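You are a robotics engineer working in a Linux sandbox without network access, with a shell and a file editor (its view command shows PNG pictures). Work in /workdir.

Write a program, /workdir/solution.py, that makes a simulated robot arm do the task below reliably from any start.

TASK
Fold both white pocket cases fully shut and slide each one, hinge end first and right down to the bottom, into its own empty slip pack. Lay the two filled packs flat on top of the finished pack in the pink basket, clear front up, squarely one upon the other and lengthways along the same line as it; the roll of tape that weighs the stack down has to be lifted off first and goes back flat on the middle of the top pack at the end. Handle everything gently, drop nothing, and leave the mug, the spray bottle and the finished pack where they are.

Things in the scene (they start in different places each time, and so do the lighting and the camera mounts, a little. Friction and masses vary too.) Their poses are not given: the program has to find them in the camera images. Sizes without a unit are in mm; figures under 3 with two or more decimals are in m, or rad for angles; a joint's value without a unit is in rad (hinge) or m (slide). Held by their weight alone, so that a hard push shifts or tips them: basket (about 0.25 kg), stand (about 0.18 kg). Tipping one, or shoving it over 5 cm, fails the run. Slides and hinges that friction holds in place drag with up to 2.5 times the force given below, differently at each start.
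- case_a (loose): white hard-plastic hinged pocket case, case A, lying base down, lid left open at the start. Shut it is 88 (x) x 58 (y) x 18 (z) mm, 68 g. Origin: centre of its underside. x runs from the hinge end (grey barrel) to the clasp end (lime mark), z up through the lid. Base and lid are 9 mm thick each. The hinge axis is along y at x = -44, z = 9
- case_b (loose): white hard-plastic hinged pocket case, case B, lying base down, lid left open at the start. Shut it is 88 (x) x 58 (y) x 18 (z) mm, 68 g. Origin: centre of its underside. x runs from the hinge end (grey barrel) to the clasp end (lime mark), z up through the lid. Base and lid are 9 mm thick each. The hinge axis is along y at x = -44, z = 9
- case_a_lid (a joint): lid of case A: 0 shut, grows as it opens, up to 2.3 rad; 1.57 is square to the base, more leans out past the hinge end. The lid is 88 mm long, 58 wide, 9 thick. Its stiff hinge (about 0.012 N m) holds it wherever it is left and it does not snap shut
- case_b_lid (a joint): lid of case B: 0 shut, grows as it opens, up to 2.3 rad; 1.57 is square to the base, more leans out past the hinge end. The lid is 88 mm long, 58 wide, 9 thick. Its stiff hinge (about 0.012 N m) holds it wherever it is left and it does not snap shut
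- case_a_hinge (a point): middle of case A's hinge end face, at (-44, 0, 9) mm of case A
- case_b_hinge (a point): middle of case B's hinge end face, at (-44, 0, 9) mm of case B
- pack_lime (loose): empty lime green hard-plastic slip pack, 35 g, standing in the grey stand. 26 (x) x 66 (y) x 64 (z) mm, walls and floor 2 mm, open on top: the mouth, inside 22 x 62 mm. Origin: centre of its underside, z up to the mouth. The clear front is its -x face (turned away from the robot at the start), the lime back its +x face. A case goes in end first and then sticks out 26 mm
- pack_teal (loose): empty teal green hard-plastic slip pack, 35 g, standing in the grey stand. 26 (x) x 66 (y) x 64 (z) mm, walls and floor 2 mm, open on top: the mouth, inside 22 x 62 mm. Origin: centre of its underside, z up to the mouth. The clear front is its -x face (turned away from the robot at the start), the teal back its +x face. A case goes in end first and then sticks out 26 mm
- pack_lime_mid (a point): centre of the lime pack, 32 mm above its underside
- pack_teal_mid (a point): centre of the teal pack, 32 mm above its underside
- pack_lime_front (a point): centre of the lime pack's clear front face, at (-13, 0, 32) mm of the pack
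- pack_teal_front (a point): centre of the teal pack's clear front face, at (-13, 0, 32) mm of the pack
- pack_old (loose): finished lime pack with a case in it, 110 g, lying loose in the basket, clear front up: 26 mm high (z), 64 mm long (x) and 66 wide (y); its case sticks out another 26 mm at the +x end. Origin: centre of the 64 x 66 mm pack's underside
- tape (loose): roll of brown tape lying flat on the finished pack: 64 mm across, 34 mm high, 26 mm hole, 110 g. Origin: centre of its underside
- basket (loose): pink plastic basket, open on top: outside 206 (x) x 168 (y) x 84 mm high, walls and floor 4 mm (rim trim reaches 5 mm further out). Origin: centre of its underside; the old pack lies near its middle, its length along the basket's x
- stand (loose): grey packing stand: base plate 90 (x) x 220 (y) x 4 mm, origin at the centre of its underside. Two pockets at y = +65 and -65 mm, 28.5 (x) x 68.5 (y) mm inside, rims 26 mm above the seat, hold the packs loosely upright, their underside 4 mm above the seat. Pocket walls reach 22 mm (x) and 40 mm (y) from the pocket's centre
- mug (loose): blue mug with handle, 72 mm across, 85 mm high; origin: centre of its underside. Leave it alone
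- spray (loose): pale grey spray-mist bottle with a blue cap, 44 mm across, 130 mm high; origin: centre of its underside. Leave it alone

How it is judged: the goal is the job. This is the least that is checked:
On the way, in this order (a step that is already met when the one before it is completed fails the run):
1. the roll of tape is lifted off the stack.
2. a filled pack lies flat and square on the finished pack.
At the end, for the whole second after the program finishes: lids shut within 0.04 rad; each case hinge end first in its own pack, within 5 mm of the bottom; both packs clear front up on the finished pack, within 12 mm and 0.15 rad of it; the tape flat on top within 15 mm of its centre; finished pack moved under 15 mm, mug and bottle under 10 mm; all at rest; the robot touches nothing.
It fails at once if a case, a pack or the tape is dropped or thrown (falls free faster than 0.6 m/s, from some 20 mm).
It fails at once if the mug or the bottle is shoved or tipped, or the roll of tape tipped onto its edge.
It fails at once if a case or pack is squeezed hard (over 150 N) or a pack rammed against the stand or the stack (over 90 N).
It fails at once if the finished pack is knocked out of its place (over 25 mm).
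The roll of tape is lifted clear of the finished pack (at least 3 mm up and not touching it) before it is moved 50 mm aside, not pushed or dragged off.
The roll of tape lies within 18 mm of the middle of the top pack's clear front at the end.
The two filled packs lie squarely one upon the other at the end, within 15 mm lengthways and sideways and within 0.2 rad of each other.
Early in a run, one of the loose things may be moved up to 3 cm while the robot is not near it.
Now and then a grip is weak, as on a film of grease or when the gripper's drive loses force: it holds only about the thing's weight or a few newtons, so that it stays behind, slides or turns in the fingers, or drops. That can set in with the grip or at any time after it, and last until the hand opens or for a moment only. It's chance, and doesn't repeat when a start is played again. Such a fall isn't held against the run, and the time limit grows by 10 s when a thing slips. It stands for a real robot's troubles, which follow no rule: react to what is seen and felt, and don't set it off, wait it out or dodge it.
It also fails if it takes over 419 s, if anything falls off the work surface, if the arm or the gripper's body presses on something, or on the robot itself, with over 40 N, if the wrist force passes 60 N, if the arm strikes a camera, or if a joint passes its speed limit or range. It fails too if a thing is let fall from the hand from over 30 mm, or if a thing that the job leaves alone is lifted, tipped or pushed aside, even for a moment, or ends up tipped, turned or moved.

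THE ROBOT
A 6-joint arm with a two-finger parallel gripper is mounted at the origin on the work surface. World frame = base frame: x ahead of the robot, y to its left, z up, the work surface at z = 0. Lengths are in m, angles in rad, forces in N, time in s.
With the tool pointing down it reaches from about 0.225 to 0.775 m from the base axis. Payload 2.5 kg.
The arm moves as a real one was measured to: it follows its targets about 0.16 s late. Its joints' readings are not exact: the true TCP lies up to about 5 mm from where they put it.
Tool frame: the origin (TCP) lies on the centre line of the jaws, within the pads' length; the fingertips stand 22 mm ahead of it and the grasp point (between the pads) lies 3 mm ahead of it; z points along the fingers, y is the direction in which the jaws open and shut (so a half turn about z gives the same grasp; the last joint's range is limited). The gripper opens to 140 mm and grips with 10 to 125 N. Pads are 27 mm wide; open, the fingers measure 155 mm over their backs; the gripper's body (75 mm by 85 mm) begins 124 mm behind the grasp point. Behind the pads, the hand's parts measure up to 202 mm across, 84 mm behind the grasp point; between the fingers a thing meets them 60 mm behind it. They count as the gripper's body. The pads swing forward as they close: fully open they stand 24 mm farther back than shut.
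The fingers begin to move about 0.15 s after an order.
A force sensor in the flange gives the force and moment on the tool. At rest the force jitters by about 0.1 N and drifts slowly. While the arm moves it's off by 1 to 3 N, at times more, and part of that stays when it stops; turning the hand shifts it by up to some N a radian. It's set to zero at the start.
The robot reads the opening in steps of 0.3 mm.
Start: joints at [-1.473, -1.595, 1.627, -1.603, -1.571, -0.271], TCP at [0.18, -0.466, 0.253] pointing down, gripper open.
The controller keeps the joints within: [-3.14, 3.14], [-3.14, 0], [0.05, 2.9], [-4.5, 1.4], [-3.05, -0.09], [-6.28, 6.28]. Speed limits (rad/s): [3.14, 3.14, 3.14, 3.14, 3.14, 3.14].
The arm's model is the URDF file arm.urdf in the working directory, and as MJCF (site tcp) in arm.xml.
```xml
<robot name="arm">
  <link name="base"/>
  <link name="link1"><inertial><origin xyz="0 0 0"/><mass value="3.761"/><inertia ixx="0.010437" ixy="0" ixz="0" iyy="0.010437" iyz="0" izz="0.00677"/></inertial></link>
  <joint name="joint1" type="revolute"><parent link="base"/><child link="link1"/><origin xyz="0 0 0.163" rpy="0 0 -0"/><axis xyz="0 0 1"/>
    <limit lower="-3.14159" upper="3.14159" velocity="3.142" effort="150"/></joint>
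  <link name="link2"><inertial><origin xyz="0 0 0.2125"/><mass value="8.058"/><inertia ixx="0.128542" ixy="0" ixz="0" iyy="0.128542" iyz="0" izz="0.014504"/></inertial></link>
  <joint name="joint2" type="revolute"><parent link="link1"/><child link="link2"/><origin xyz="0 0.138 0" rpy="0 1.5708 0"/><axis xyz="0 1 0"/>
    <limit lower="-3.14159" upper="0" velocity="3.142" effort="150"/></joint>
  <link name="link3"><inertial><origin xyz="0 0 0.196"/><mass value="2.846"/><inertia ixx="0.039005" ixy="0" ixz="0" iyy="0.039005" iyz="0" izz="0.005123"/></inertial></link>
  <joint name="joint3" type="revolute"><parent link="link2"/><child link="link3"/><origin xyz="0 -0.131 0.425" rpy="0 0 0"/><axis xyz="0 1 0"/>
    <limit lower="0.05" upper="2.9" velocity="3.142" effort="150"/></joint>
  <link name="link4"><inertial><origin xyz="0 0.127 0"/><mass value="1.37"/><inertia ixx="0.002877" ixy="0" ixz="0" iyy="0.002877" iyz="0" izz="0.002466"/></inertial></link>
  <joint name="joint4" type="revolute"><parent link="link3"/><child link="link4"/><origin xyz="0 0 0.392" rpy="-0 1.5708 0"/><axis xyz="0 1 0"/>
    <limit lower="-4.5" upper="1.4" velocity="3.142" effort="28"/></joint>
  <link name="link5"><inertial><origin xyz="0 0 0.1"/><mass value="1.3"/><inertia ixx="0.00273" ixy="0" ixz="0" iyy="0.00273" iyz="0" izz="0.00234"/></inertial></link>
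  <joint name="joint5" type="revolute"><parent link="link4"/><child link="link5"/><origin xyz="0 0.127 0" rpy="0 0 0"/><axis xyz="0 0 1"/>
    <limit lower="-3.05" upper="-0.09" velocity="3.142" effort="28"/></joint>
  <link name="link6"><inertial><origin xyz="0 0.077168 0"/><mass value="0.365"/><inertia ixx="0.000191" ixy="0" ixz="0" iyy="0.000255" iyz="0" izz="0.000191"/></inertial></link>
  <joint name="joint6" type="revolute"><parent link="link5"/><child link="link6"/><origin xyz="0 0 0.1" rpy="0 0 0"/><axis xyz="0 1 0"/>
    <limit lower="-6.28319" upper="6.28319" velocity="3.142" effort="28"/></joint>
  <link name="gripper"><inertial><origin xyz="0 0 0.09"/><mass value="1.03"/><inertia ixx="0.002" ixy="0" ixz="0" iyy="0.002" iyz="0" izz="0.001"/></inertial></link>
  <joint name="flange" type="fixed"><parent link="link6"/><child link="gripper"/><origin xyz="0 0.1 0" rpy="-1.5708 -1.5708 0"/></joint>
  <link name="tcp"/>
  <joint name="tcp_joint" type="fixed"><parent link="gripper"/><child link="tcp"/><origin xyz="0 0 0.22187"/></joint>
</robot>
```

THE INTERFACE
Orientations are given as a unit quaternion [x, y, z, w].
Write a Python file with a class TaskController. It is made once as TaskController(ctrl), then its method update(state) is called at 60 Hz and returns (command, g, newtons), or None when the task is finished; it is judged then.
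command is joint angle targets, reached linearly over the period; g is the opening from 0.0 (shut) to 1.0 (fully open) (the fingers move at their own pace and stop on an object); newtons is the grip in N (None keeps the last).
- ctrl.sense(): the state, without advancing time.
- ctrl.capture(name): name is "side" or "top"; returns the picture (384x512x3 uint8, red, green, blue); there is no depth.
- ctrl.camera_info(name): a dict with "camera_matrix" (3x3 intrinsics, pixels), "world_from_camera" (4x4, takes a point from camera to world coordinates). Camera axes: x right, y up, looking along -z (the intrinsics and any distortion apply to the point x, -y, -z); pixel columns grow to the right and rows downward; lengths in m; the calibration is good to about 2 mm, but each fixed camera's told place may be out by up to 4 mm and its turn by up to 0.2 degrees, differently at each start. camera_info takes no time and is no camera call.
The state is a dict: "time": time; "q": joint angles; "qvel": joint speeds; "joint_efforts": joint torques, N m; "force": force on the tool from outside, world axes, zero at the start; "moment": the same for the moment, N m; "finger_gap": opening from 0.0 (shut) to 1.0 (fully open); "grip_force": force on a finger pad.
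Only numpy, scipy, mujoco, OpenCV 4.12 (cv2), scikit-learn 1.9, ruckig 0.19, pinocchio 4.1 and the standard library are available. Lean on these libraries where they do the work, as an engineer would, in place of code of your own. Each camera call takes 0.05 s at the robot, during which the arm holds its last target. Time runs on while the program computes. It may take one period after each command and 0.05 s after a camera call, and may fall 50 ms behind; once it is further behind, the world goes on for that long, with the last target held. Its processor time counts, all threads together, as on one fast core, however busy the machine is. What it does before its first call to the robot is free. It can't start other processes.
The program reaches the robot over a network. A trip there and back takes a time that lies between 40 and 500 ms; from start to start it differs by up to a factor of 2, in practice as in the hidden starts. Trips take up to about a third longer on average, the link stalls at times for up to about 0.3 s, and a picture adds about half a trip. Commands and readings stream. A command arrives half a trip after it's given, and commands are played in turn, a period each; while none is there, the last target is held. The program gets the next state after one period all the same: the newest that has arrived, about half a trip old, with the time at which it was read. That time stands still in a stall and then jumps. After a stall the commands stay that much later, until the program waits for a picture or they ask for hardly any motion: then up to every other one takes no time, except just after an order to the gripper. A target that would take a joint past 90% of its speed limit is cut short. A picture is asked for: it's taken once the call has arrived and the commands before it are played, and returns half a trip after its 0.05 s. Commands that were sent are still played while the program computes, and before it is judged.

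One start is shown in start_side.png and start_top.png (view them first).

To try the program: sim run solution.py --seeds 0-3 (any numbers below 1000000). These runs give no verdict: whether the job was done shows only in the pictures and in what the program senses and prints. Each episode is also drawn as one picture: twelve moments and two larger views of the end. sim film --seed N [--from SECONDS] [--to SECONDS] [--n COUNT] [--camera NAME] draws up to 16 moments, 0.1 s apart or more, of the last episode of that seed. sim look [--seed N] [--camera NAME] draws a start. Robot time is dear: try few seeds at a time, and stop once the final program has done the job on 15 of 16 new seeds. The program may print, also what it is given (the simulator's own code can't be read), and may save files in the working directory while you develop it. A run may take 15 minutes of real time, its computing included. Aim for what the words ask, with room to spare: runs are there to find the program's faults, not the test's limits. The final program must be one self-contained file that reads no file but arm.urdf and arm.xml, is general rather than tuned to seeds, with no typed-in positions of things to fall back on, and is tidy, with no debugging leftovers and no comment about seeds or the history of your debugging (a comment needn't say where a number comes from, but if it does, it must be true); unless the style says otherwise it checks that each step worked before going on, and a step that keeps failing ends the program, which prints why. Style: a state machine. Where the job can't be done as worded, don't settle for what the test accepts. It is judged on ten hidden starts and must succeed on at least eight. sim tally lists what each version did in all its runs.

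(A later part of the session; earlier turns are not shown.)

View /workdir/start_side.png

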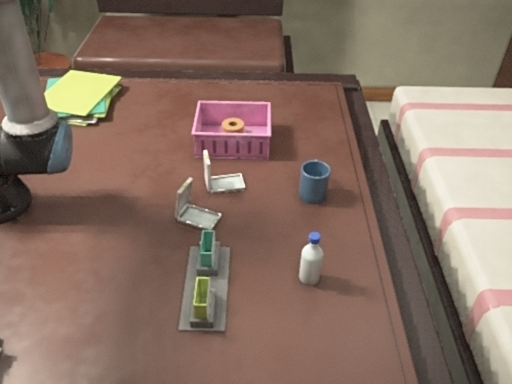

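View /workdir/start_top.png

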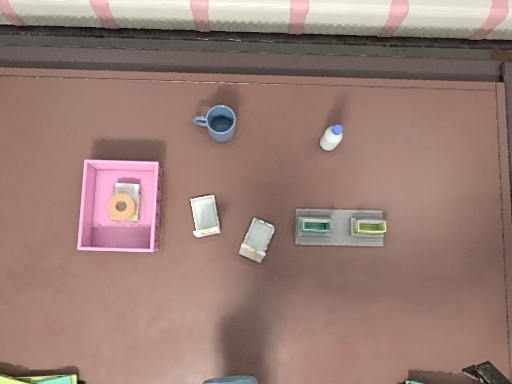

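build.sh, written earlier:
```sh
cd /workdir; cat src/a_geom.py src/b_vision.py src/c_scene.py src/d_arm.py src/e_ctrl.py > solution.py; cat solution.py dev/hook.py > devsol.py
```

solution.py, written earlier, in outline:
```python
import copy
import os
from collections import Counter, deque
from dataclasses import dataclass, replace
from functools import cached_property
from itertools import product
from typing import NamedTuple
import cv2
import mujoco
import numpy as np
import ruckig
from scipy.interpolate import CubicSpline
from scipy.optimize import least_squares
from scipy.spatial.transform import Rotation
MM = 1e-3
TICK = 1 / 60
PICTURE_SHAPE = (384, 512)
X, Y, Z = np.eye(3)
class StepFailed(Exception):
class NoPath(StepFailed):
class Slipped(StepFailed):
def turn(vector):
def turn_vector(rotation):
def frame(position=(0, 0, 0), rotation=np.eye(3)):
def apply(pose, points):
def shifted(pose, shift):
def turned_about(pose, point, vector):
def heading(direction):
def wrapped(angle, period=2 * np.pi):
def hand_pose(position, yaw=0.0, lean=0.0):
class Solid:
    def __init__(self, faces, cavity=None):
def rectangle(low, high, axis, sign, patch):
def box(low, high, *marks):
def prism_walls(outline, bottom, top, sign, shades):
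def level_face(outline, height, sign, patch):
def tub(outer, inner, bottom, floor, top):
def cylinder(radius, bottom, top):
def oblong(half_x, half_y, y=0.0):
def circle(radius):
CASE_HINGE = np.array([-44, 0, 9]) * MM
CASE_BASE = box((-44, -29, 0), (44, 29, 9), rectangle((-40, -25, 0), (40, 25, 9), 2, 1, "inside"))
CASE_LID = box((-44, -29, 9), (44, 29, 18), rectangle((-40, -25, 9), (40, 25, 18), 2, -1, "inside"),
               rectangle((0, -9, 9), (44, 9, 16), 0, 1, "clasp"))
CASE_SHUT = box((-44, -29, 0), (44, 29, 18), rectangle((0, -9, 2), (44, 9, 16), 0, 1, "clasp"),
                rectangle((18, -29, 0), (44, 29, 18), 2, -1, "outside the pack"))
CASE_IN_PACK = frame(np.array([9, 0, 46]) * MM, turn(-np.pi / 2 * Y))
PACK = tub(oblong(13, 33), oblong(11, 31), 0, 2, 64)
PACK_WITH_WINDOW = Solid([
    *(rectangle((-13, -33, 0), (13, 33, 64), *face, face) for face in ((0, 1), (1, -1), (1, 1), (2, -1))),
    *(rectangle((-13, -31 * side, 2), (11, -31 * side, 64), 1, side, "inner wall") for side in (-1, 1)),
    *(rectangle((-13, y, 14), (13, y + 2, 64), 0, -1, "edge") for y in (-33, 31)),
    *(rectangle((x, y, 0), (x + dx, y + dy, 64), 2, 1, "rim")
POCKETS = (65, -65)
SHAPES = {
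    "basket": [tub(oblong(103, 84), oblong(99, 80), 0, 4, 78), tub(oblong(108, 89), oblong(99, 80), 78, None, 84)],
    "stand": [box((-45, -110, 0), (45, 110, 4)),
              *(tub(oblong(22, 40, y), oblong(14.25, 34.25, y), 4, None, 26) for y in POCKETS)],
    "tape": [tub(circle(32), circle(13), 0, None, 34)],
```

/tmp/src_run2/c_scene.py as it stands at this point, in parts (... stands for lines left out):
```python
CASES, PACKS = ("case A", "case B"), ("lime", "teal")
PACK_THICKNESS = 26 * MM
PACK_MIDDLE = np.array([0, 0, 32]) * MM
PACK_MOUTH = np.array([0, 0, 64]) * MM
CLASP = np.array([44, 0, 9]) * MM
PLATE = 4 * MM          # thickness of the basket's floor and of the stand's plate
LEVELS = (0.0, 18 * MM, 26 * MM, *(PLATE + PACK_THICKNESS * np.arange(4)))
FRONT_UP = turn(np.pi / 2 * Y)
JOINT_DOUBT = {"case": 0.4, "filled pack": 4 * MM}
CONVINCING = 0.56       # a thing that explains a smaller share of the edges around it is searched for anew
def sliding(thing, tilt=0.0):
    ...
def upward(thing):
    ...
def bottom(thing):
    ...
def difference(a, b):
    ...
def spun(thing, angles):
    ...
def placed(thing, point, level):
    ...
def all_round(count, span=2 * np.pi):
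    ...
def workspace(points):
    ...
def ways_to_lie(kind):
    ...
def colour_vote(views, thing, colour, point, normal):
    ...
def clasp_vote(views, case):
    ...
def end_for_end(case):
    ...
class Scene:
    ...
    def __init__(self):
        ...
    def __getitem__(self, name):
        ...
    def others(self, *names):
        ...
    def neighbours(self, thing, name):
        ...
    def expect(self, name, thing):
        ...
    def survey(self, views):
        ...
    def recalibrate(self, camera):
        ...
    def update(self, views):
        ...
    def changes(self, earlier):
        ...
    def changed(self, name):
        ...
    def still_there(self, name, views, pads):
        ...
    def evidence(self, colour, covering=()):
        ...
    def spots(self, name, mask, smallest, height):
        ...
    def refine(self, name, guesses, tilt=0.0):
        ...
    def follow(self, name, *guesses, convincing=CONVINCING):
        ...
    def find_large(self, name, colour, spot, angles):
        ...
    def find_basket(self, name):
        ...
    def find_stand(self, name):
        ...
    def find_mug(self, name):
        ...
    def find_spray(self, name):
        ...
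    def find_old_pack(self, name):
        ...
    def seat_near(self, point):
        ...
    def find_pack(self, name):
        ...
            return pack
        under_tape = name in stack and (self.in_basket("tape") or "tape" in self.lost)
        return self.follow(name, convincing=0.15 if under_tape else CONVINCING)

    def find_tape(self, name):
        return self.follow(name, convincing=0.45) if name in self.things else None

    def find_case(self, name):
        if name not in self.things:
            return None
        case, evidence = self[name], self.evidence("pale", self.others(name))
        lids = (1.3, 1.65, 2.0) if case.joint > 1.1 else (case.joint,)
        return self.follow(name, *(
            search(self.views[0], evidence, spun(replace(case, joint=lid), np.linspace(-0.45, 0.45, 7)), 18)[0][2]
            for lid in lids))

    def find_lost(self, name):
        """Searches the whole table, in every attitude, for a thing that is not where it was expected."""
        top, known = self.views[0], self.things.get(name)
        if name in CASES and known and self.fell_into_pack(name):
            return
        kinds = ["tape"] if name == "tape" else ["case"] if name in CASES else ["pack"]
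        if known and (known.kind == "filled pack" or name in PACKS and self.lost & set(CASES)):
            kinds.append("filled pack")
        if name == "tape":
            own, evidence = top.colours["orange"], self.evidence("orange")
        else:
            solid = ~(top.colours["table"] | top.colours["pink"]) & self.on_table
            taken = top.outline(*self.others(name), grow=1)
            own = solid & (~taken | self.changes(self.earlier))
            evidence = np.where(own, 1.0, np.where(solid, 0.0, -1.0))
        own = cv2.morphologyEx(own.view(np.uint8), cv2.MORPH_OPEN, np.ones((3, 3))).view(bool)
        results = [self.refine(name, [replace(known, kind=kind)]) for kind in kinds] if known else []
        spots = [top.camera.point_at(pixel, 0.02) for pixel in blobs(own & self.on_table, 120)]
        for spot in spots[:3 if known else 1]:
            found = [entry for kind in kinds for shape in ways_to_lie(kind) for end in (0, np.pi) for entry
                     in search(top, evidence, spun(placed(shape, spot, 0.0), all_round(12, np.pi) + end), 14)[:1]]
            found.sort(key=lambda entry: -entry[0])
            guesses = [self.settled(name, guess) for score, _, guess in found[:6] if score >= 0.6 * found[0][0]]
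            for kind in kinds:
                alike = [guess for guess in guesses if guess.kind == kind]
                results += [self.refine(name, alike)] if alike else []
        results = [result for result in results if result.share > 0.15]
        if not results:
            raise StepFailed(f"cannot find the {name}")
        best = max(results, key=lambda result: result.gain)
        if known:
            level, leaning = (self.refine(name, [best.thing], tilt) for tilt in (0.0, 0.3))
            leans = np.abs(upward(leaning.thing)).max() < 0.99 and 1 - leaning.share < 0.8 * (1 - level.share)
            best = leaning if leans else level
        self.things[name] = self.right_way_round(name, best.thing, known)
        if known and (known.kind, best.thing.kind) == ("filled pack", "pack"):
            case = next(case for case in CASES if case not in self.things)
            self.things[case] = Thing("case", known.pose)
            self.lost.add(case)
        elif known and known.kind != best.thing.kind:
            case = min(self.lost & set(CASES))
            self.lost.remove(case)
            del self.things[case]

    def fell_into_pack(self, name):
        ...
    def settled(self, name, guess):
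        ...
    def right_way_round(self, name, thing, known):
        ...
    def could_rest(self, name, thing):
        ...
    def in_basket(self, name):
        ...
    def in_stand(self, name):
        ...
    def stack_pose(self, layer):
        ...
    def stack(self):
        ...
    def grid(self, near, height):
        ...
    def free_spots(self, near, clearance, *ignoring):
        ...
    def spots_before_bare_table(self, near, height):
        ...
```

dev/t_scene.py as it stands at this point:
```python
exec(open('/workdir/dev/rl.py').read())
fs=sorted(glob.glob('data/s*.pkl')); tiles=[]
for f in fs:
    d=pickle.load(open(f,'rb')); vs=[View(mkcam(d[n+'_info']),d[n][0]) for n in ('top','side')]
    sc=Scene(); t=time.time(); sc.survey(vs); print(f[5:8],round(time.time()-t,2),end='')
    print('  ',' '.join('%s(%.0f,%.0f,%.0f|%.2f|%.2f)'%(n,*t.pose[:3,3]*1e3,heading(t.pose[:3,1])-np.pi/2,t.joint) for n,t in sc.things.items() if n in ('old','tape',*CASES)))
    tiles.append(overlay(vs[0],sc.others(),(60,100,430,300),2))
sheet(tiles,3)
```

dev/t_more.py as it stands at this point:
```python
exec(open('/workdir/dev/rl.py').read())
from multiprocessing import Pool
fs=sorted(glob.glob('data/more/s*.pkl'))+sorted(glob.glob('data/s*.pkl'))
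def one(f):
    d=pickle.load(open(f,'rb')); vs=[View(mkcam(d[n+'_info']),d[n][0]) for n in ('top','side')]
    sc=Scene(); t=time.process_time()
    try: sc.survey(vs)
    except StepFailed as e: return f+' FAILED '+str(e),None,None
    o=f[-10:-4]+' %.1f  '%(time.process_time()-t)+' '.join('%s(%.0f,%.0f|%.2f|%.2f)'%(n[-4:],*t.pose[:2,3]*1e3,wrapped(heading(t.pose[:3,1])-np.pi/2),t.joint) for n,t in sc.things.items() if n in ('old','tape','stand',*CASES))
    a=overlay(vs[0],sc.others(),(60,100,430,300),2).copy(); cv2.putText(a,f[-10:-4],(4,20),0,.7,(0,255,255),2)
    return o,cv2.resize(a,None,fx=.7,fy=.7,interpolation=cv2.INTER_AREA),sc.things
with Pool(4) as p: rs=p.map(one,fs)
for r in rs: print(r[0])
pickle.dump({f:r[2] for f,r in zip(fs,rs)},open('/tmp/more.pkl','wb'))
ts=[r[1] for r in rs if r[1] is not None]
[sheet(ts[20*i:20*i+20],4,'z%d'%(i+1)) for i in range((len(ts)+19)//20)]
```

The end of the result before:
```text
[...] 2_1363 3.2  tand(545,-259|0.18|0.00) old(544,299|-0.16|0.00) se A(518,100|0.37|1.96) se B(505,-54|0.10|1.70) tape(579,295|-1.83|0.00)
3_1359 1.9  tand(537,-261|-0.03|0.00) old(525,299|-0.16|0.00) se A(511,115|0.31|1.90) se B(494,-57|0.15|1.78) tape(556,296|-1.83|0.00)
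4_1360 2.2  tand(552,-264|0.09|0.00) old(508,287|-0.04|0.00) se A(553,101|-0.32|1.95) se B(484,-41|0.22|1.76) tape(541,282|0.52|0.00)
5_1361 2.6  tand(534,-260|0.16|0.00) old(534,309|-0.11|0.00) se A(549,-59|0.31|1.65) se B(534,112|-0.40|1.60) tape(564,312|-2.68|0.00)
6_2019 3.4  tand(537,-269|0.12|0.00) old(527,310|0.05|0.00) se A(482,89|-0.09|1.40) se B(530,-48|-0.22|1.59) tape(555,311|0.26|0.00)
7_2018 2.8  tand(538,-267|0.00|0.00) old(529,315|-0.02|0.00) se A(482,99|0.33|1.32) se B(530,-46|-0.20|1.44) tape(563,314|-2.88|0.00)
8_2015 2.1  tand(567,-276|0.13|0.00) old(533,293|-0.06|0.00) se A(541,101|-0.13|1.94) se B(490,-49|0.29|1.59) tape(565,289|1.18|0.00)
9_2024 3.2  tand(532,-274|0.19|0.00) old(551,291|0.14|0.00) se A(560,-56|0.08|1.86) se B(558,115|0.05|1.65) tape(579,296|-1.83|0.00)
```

```bash
cd /workdir && python - <<'EOF'
exec(open('dev/ed.py').read())
c='c_scene.py'
between(c,'    def find_case(self, name):','    def find_lost(self, name):','''    def find_case(self, name):
        """From above, the two ends of an open case look much alike; the lime mark tells them apart."""
        top, case = self.views[0], self.things.get(name)
        evidence, turns = self.evidence("pale", self.others(name)), np.linspace(-0.45, 0.45, 7)
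        if not case:
            spot = self.spots(name, top.colours["pale"] & ~top.outline(*self.others(), grow=3), 300, 0.02)[0]
            case, turns = placed(Thing("case", np.eye(4), OPEN_LIDS[1]), spot, 0.0), all_round(20, np.pi)
        if case.joint < 1.1:
            return self.follow(name, search(top, evidence, spun(case, turns), 18)[0][2])
        guesses = [search(top, evidence, spun(replace(case, joint=lid), end + turns), 18)[0][2]
                   for lid in OPEN_LIDS for end in (0, np.pi)]
        guesses = [guess for guess in guesses if clasp_mark_near(top, guess)] or guesses
        return self.follow(name, *guesses) if name in self.things else self.refine(name, guesses).thing

''')
EOF
sh build.sh; cat > dev/dry.py <<'EOF'
exec(open('/workdir/dev/rl.py').read())
import solution as S
from multiprocessing import Pool
fs=sorted(glob.glob('data/more/s*.pkl'))+sorted(glob.glob('data/s*.pkl'))
if len(sys.argv)>1: fs=[f for f in fs if any(a in f for a in sys.argv[1:])]
obf=S.best_fit
def one(f):
    S.best_fit=obf
    d=pickle.load(open(f,'rb')); cams=[mkcam(d[n+'_info']) for n in ('top','side')]; pics=[d[n][0] for n in ('top','side')]
    vs=[View(c,p) for c,p in zip(cams,pics)]; sc=Scene(); sc.survey(vs); first=dict(sc.things); P,U=[],[]
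    for n in ('basket','stand','lime','teal',*CASES):
        t=sc[n]; ax=cams[1].pose[:3,:2].T
        r=obf([t.at(shifted(t.pose,a@ax*.004)) for a in np.array([(0,0),(1,1),(-1,-1),(1,-1),(-1,1)])],freedom(.01*ax),vs[1:],[] if n in ('basket',*CASES) else [sc[k] for k in ('stand','lime','teal') if k!=n] if n=='stand' else [])
        P.append(t.centre()); U.append(cams[1].project(r.thing.centre()))
    dd=np.repeat([.004,.004],3)
    x=least_squares(lambda x:np.r_[(cams[1].corrected(x*dd).project(P)-U).ravel()/.4,x],np.zeros(6),loss='soft_l1').x
    vs=[View(cams[0],pics[0]),View(cams[1].corrected(x*dd),pics[1])]; sc.recalibrate(cams[0]); sh=[]; orf=sc.refine
    def rf(n,*a,**k):
        r=orf(n,*a,**k); sh.append('%s %.2f'%(n[-2:],r.share)); return r
    sc.refine=rf; t0=time.process_time(); sc.update(vs); out=f[-10:-4]+' %.1fs '%(time.process_time()-t0)+' '.join(sh)
    out+=' | '+' '.join('%s moved %.0f'%(n,difference(sc[n],first[n])*1e3) for n in first if n!='tape' and difference(sc[n],first[n])>.005)
    tiles=[overlay(vs[0],sc.others(),(60,100,430,300),2),overlay(vs[1],sc.others(),(170,60,360,384),2)]
    tiles=np.hstack([tiles[0],cv2.resize(tiles[1],(235,400),interpolation=cv2.INTER_AREA)]).copy(); cv2.putText(tiles,f[-10:-4],(4,20),0,.7,(0,255,255),2)
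    class C:
        def camera_info(s,n): return d[n+'_info']
        def sense(s): return d['st']
    tc=TaskController(C()); r=tc.robot; tc.scene=sc; msgs=[]; tc.say=msgs.append
    def nop(*a,**k):
        return []
        yield
    def lk(*a):
        return [None,None]
        yield
    def touch(depth,threshold=0,lead=0):
        if lead==1*MM: return False
        yield from r.shift(-.003*Z); return True
    def grip(w,n): r.gap=w; yield
    def rel(): r.gap+=CLEARANCE; yield
    r.look=lk; r.touch=touch; r.grip=grip; r.release=rel; r.firm=lambda:True; tc.inspect=nop; sc.update=sc.survey=sc.recalibrate=lambda v:None; sc.still_there=lambda *a:True
    S.best_fit=lambda g,*a:Fit(g[0],1,1); S.sight_pads=lambda *a:None; S.calibrated=lambda a,c,*k:(np.zeros(6),c)
    n=0; near={'mug':1,'spray':1,'cam':1,'basket':1,'old':1}
    while n<60*400:
        c=tc.update(dict(time=n/60,q=r.q,force=np.zeros(3),finger_gap=r.gap/JAW_SPAN,grip_force=0)); n+=1
        if c is None: break
        if n%6==0:
            hand=np.concatenate(hand_balls(r.gap)); _,l,h=r.arm.balls([r.q],hand); c=np.r_[l[0],h[0]]; rad=np.r_[r.arm.link_balls[:,3],hand[:,3]]
            for k in ('mug','spray','basket','old'): near[k]=min(near[k],(sc[k].distance(c)-rad).min())
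            near['cam']=min(near['cam'],*((np.linalg.norm(c-k.position,axis=1)-rad).min() for k in cams))
    odd=[m for m in msgs if 'failed' in m or 'giving' in m or 'lay out case' in m or 'squeeze' in m]
    return out+' | t %.0f %s %s %s'%(n/60,msgs[-1],{k:int(v*1e3) for k,v in near.items()},odd),cv2.resize(tiles,None,fx=.68,fy=.68,interpolation=cv2.INTER_AREA)
with Pool(4) as p:
    ts=[]
    for o,t in p.imap(one,fs): print(o,flush=True); ts.append(t)
for i in range((len(ts)+17)//18): sheet(ts[18*i:18*i+18],3,'z%d'%(i+1))
EOF
time OMP_NUM_THREADS=1 python dev/dry.py 2>&1 | cut -c1-330
```

```text
000187 8.0s et 0.57 me 0.70 al 0.67 pe 0.70  A 0.66  B 0.77 |  | t 149 done {'mug': 28, 'spray': 74, 'cam': 578, 'basket': 12, 'old': 3} []
000323 5.1s et 0.64 me 0.70 al 0.69 pe 0.52  A 0.85  B 0.81 |  | t 147 done {'mug': 31, 'spray': 59, 'cam': 539, 'basket': 4, 'old': 3} []
000436 7.1s et 0.67 me 0.66 al 0.68 pe 0.71  A 0.71  B 0.68 |  | t 154 done {'mug': 35, 'spray': 61, 'cam': 563, 'basket': 5, 'old': 3} ['lay out case A']
000801 6.6s et 0.68 me 0.70 al 0.73 pe 0.57  A 0.68  B 0.77 |  | t 142 done {'mug': 53, 'spray': 49, 'cam': 509, 'basket': 13, 'old': 3} []
000866 5.7s et 0.62 me 0.67 al 0.64 pe 0.47  A 0.88  B 0.86 |  | t 141 done {'mug': 42, 'spray': 18, 'cam': 530, 'basket': 5, 'old': 3} []
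001073 8.9s et 0.60 me 0.66 al 0.69 pe 0.71  A 0.68  B 0.64 | basket moved 6 stand moved 7 lime moved 5 | t 140 done {'mug': 47, 'spray': 59, 'cam': 527, 'basket': 4, 'old': 3} []
001225 6.0s et 0.63 me 0.69 al 0.63 pe 0.50  A 0.83  B 0.84 |  | t 141 done {'mug': 37, 'spray': 55, 'cam': 551, 'basket': 5, 'old': 3} []
001290 4.9s et 0.65 me 0.76 al 0.74 pe 0.69  A 0.79  B 0.80 |  | t 144 done {'mug': 29, 'spray': 52, 'cam': 555, 'basket': 4, 'old': 3} []
001304 5.9s et 0.66 me 0.78 al 0.70 pe 0.50  A 0.80  B 0.81 |  | t 138 done {'mug': 68, 'spray': 38, 'cam': 534, 'basket': 6, 'old': 3} []
001880 6.6s et 0.58 me 0.74 al 0.69 pe 0.48  A 0.82  B 0.84 | case B moved 9 | t 146 done {'mug': 17, 'spray': 42, 'cam': 545, 'basket': 16, 'old': 3} []
002271 5.4s et 0.68 me 0.72 al 0.69 pe 0.72  A 0.68  B 0.72 |  | t 145 done {'mug': 43, 'spray': 39, 'cam': 527, 'basket': 5, 'old': 3} []
002570 4.9s et 0.67 me 0.73 al 0.70 pe 0.67  A 0.70  B 0.72 |  | t 143 done {'mug': 49, 'spray': 47, 'cam': 517, 'basket': 16, 'old': 3} []
003505 4.5s et 0.68 me 0.67 al 0.69 pe 0.60  A 0.66  B 0.73 |  | t 146 done {'mug': 33, 'spray': 48, 'cam': 575, 'basket': 5, 'old': 3} []
003767 4.8s et 0.72 me 0.76 al 0.78 pe 0.65  A 0.76  B 0.75 |  | t 146 done {'mug': 43, 'spray': 51, 'cam': 516, 'basket': 7, 'old': 3} []
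003878 6.7s et 0.68 me 0.62 al 0.67 pe 0.44  A 0.77  B 0.82 pe 0.44 pe 0.43 pe 0.44 pe 0.52 |  | t 145 done {'mug': 45, 'spray': 60, 'cam': 533, 'basket': 17, 'old': 3} []
003960 5.5s et 0.59 me 0.66 al 0.65 pe 0.45  A 0.85  B 0.83 |  | t 142 done {'mug': 47, 'spray': 50, 'cam': 575, 'basket': 15, 'old': 3} []
005461 5.5s et 0.73 me 0.73 al 0.73 pe 0.73  A 0.72  B 0.78 |  | t 138 done {'mug': 47, 'spray': 47, 'cam': 539, 'basket': 17, 'old': 3} []
005529 5.0s et 0.66 me 0.65 al 0.68 pe 0.73  A 0.65  B 0.65 |  | t 145 done {'mug': 72, 'spray': 31, 'cam': 542, 'basket': 16, 'old': 3} []
005669 5.2s et 0.68 me 0.70 al 0.72 pe 0.71  A 0.72  B 0.66 |  | t 146 done {'mug': 47, 'spray': 58, 'cam': 553, 'basket': 16, 'old': 3} []
005673 6.4s et 0.65 me 0.67 al 0.61 pe 0.47  A 0.83  B 0.85 |  | t 149 done {'mug': 21, 'spray': 50, 'cam': 546, 'basket': 11, 'old': 3} []
005914 7.1s et 0.59 me 0.74 al 0.72 pe 0.70  A 0.71  B 0.76 | case B moved 8 | t 145 done {'mug': 22, 'spray': 55, 'cam': 565, 'basket': 5, 'old': 3} []
006196 6.2s et 0.61 me 0.72 al 0.69 pe 0.49  A 0.80  B 0.85 | case A moved 9 | t 140 done {'mug': 48, 'spray': 62, 'cam': 567, 'basket': 14, 'old': 3} []
007232 6.1s et 0.61 me 0.70 al 0.80 pe 0.56  A 0.75  B 0.79 |  | t 144 done {'mug': 32, 'spray': 31, 'cam': 564, 'basket': 14, 'old': 3} []
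007251 5.0s et 0.65 me 0.65 al 0.63 pe 0.47  A 0.85  B 0.82 |  | t 146 done {'mug': 56, 'spray': 71, 'cam': 556, 'basket': 5, 'old': 3} []
007399 5.2s et 0.64 me 0.77 al 0.75 pe 0.65  A 0.72  B 0.76 |  | t 143 done {'mug': 27, 'spray': 53, 'cam': 541, 'basket': 17, 'old': 3} []
008623 6.1s et 0.60 me 0.71 al 0.74 pe 0.75  A 0.69  B 0.70 |  | t 145 done {'mug': 30, 'spray': 35, 'cam': 559, 'basket': 15, 'old': 3} []
008774 5.3s et 0.64 me 0.79 al 0.71 pe 0.58  A 0.80  B 0.80 |  | t 146 done {'mug': 19, 'spray': 46, 'cam': 555, 'basket': 17, 'old': 3} []
008889 5.5s et 0.66 me 0.65 al 0.69 pe 0.70  A 0.69  B 0.67 |  | t 144 done {'mug': 22, 'spray': 41, 'cam': 539, 'basket': 16, 'old': 3} []
009030 5.6s et 0.67 me 0.76 al 0.68 pe 0.66  A 0.72  B 0.73 |  | t 144 done {'mug': 46, 'spray': 62, 'cam': 557, 'basket': 17, 'old': 3} []
009037 5.2s et 0.59 me 0.77 al 0.77 pe 0.66  A 0.73  B 0.70 |  | t 148 done {'mug': 29, 'spray': 57, 'cam': 557, 'basket': 5, 'old': 3} []
009848 5.2s et 0.64 me 0.77 al 0.74 pe 0.59  A 0.80  B 0.78 |  | t 148 done {'mug': 28, 'spray': 52, 'cam': 539, 'basket': 9, 'old': 3} []
010702 5.3s et 0.56 me 0.72 al 0.73 pe 0.73  A 0.69  B 0.73 |  | t 145 done {'mug': 33, 'spray': 42, 'cam': 557, 'basket': 15, 'old': 3} []
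010881 7.3s et 0.71 me 0.72 al 0.69 pe 0.71  A 0.73  B 0.72 |  | t 140 done {'mug': 49, 'spray': 52, 'cam': 547, 'basket': 13, 'old': 3} []
011026 6.4s et 0.62 me 0.68 al 0.64 pe 0.70  A 0.74  B 0.78 |  | t 143 done {'mug': 28, 'spray': 65, 'cam': 525, 'basket': 16, 'old': 3} []
011380 5.6s et 0.56 me 0.74 al 0.73 pe 0.67  A 0.72  B 0.76 |  | t 142 done {'mug': 63, 'spray': 49, 'cam': 536, 'basket': 14, 'old': 3} []
011844 7.1s et 0.63 me 0.74 al 0.69 pe 0.42  A 0.73  B 0.70 pe 0.42 pe 0.42 pe 0.42 pe 0.47 |  | t 150 done {'mug': 27, 'spray': 56, 'cam': 525, 'basket': 15, 'old': 3} []
012100 5.1s et 0.64 me 0.75 al 0.76 pe 0.51  A 0.84  B 0.77 |  | t 143 done {'mug': 31, 'spray': 24, 'cam': 553, 'basket': 9, 'old': 3} []
012784 5.7s et 0.59 me 0.68 al 0.62 pe 0.49  A 0.82  B 0.87 |  | t 145 done {'mug': 27, 'spray': 36, 'cam': 533, 'basket': 15, 'old': 3} []
012931 5.6s et 0.67 me 0.75 al 0.75 pe 0.60  A 0.76  B 0.82 |  | t 146 done {'mug': 16, 'spray': 47, 'cam': 536, 'basket': 17, 'old': 3} []
013206 7.5s et 0.64 me 0.64 al 0.65 pe 0.42  A 0.86  B 0.81 pe 0.42 pe 0.42 pe 0.42 pe 0.52 | case A moved 10 | t 144 done {'mug': 28, 'spray': 61, 'cam': 576, 'basket': 7, 'old': 3} []
013219 6.4s et 0.62 me 0.69 al 0.68 pe 0.74  A 0.67  B 0.66 | case B moved 7 | t 145 done {'mug': 53, 'spray': 51, 'cam': 557, 'basket': 16, 'old': 3} []
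013274 6.1s et 0.70 me 0.78 al 0.74 pe 0.63  A 0.75  B 0.76 |  | t 143 done {'mug': 17, 'spray': 50, 'cam': 538, 'basket': 14, 'old': 3} []
013922 5.2s et 0.64 me 0.75 al 0.63 pe 0.50  A 0.81  B 0.82 |  | t 147 done {'mug': 32, 'spray': 65, 'cam': 551, 'basket': 6, 'old': 3} []
013968 6.6s et 0.61 me 0.70 al 0.67 pe 0.70  A 0.66  B 0.74 |  | t 139 done {'mug': 63, 'spray': 68, 'cam': 552, 'basket': 16, 'old': 3} []
014267 5.1s et 0.64 me 0.58 al 0.70 pe 0.47  A 0.83  B 0.83 |  | t 138 done {'mug': 54, 'spray': 74, 'cam': 558, 'basket': 12, 'old': 3} []
014272 5.0s et 0.65 me 0.68 al 0.62 pe 0.67  A 0.78  B 0.81 |  | t 146 done {'mug': 50, 'spray': 41, 'cam': 527, 'basket': 7, 'old': 3} []
014497 4.8s et 0.64 me 0.72 al 0.65 pe 0.46  A 0.79  B 0.81 |  | t 147 done {'mug': 37, 'spray': 64, 'cam': 520, 'basket': 14, 'old': 3} []
014753 6.5s et 0.62 me 0.73 al 0.72 pe 0.64  A 0.72  B 0.79 |  | t 148 done {'mug': 56, 'spray': 44, 'cam': 559, 'basket': 10, 'old': 3} []
015036 6.2s et 0.66 me 0.74 al 0.68 pe 0.70  A 0.80  B 0.61 |  | t 142 done {'mug': 65, 'spray': 41, 'cam': 524, 'basket': 5, 'old': 3} []
015643 6.7s et 0.63 me 0.65 al 0.65 pe 0.66  A 0.68  B 0.69 |  | t 145 done {'mug': 30, 'spray': 37, 'cam': 546, 'basket': 12, 'old': 3} []
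016490 6.9s et 0.60 me 0.74 al 0.69 pe 0.65  A 0.74  B 0.79 |  | t 148 done {'mug': 37, 'spray': 53, 'cam': 537, 'basket': 13, 'old': 3} []
018679 5.2s et 0.61 me 0.66 al 0.71 pe 0.69  A 0.79  B 0.73 |  | t 144 done {'mug': 31, 'spray': 28, 'cam': 538, 'basket': 15, 'old': 3} []
020455 5.5s et 0.59 me 0.69 al 0.73 pe 0.53  A 0.85  B 0.79 |  | t 155 done {'mug': 26, 'spray': 20, 'cam': 543, 'basket': 12, 'old': 3} ['lay out case A']
021333 6.2s et 0.59 me 0.77 al 0.68 pe 0.67  A 0.75  B 0.78 |  | t 145 done {'mug': 27, 'spray': 35, 'cam': 567, 'basket': 8, 'old': 3} []
022142 5.0s et 0.67 me 0.72 al 0.68 pe 0.66  A 0.70  B 0.76 |  | t 155 done {'mug': 40, 'spray': 56, 'cam': 586, 'basket': 6, 'old': 3} ['lay out case B']
022229 8.2s et 0.64 me 0.68 al 0.70 pe 0.63  A 0.69  B 0.74 |  | t 141 done {'mug': 30, 'spray': 44, 'cam': 582, 'basket': 17, 'old': 3} []
022726 7.6s et 0.63 me 0.63 al 0.68 pe 0.49  A 0.82  B 0.81 |  | t 145 done {'mug': 50, 'spray': 36, 'cam': 539, 'basket': 17, 'old': 3} []
023046 5.5s et 0.63 me 0.77 al 0.67 pe 0.46  A 0.87  B 0.85 |  | t 144 done {'mug': 61, 'spray': 63, 'cam': 542, 'basket': 10, 'old': 3} []
023548 6.7s et 0.62 me 0.57 al 0.63 pe 0.46  A 0.83  B 0.87 |  | t 146 done {'mug': 25, 'spray': 66, 'cam': 574, 'basket': 11, 'old': 3} []
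024578 9.1s et 0.67 me 0.67 al 0.64 pe 0.39  A 0.80  B 0.79 pe 0.39 pe 0.39 pe 0.39 pe 0.47 |  | t 144 done {'mug': 48, 'spray': 42, 'cam': 518, 'basket': 17, 'old': 3} []
025161 7.2s et 0.64 me 0.75 al 0.68 pe 0.65  A 0.79  B 0.78 |  | t 145 done {'mug': 31, 'spray': 59, 'cam': 559, 'basket': 12, 'old': 3} []
027315 6.6s et 0.63 me 0.66 al 0.57 pe 0.49  A 0.81  B 0.83 |  | t 149 done {'mug': 53, 'spray': 60, 'cam': 567, 'basket': 10, 'old': 3} ['lay out case A']
027737 4.9s et 0.69 me 0.70 al 0.61 pe 0.48  A 0.85  B 0.80 |  | t 143 done {'mug': 49, 'spray': 63, 'cam': 574, 'basket': 15, 'old': 3} []
028199 4.9s et 0.68 me 0.79 al 0.80 pe 0.66  A 0.70  B 0.77 |  | t 138 done {'mug': 62, 'spray': 52, 'cam': 546, 'basket': 16, 'old': 3} []
0_1009 5.2s et 0.67 me 0.75 al 0.73 pe 0.67  A 0.68  B 0.73 |  | t 146 done {'mug': 31, 'spray': 47, 'cam': 529, 'basket': 11, 'old': 3} []
0_2674 5.1s et 0.63 me 0.72 al 0.74 pe 0.57  A 0.74  B 0.74 |  | t 143 done {'mug': 30, 'spray': 53, 'cam': 551, 'basket': 15, 'old': 3} []
1_2671 5.0s et 0.67 me 0.69 al 0.63 pe 0.71  A 0.69  B 0.70 |  | t 143 done {'mug': 34, 'spray': 60, 'cam': 573, 'basket': 15, 'old': 3} []
1_1008 9.4s et 0.61 me 0.61 al 0.65 pe 0.69  A 0.68  B 0.73 | basket moved 6 | t 144 done {'mug': 27, 'spray': 90, 'cam': 554, 'basket': 17, 'old': 3} []
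2_1363 5.0s et 0.70 me 0.70 al 0.68 pe 0.52  A 0.74  B 0.73 |  | t 139 done {'mug': 45, 'spray': 55, 'cam': 562, 'basket': 5, 'old': 3} []
3_1359 5.7s et 0.64 me 0.77 al 0.70 pe 0.73  A 0.75  B 0.73 |  | t 148 done {'mug': 49, 'spray': 69, 'cam': 547, 'basket': 17, 'old': 3} ['lay out case A']
4_1360 5.9s et 0.62 me 0.75 al 0.67 pe 0.70  A 0.75  B 0.75 |  | t 146 done {'mug': 16, 'spray': 64, 'cam': 534, 'basket': 17, 'old': 3} []
5_1361 6.1s et 0.57 me 0.71 al 0.69 pe 0.69  A 0.72  B 0.69 |  | t 146 done {'mug': 24, 'spray': 57, 'cam': 566, 'basket': 7, 'old': 3} []
6_2019 6.1s et 0.67 me 0.71 al 0.68 pe 0.48  A 0.72  B 0.70 | case B moved 5 | t 144 done {'mug': 53, 'spray': 76, 'cam': 572, 'basket': 17, 'old': 3} []
7_2018 5.5s et 0.71 me 0.79 al 0.72 pe 0.66  A 0.82  B 0.69 |  | t 141 done {'mug': 58, 'spray': 67, 'cam': 546, 'basket': 14, 'old': 3} []
8_2015 5.9s et 0.67 me 0.75 al 0.74 pe 0.67  A 0.71  B 0.71 |  | t 145 done {'mug': 24, 'spray': 53, 'cam': 552, 'basket': 14, 'old': 3} []
9_2024 5.3s et 0.57 me 0.70 al 0.68 pe 0.64  A 0.73  B 0.73 |  | t 145 done {'mug': 32, 'spray': 72, 'cam': 568, 'basket': 13, 'old': 3} []

real	5m4.773s
user	19m31.499s
sys	0m4.285s
```

View /workdir/pics/z1.png

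View /workdir/pics/z3.png

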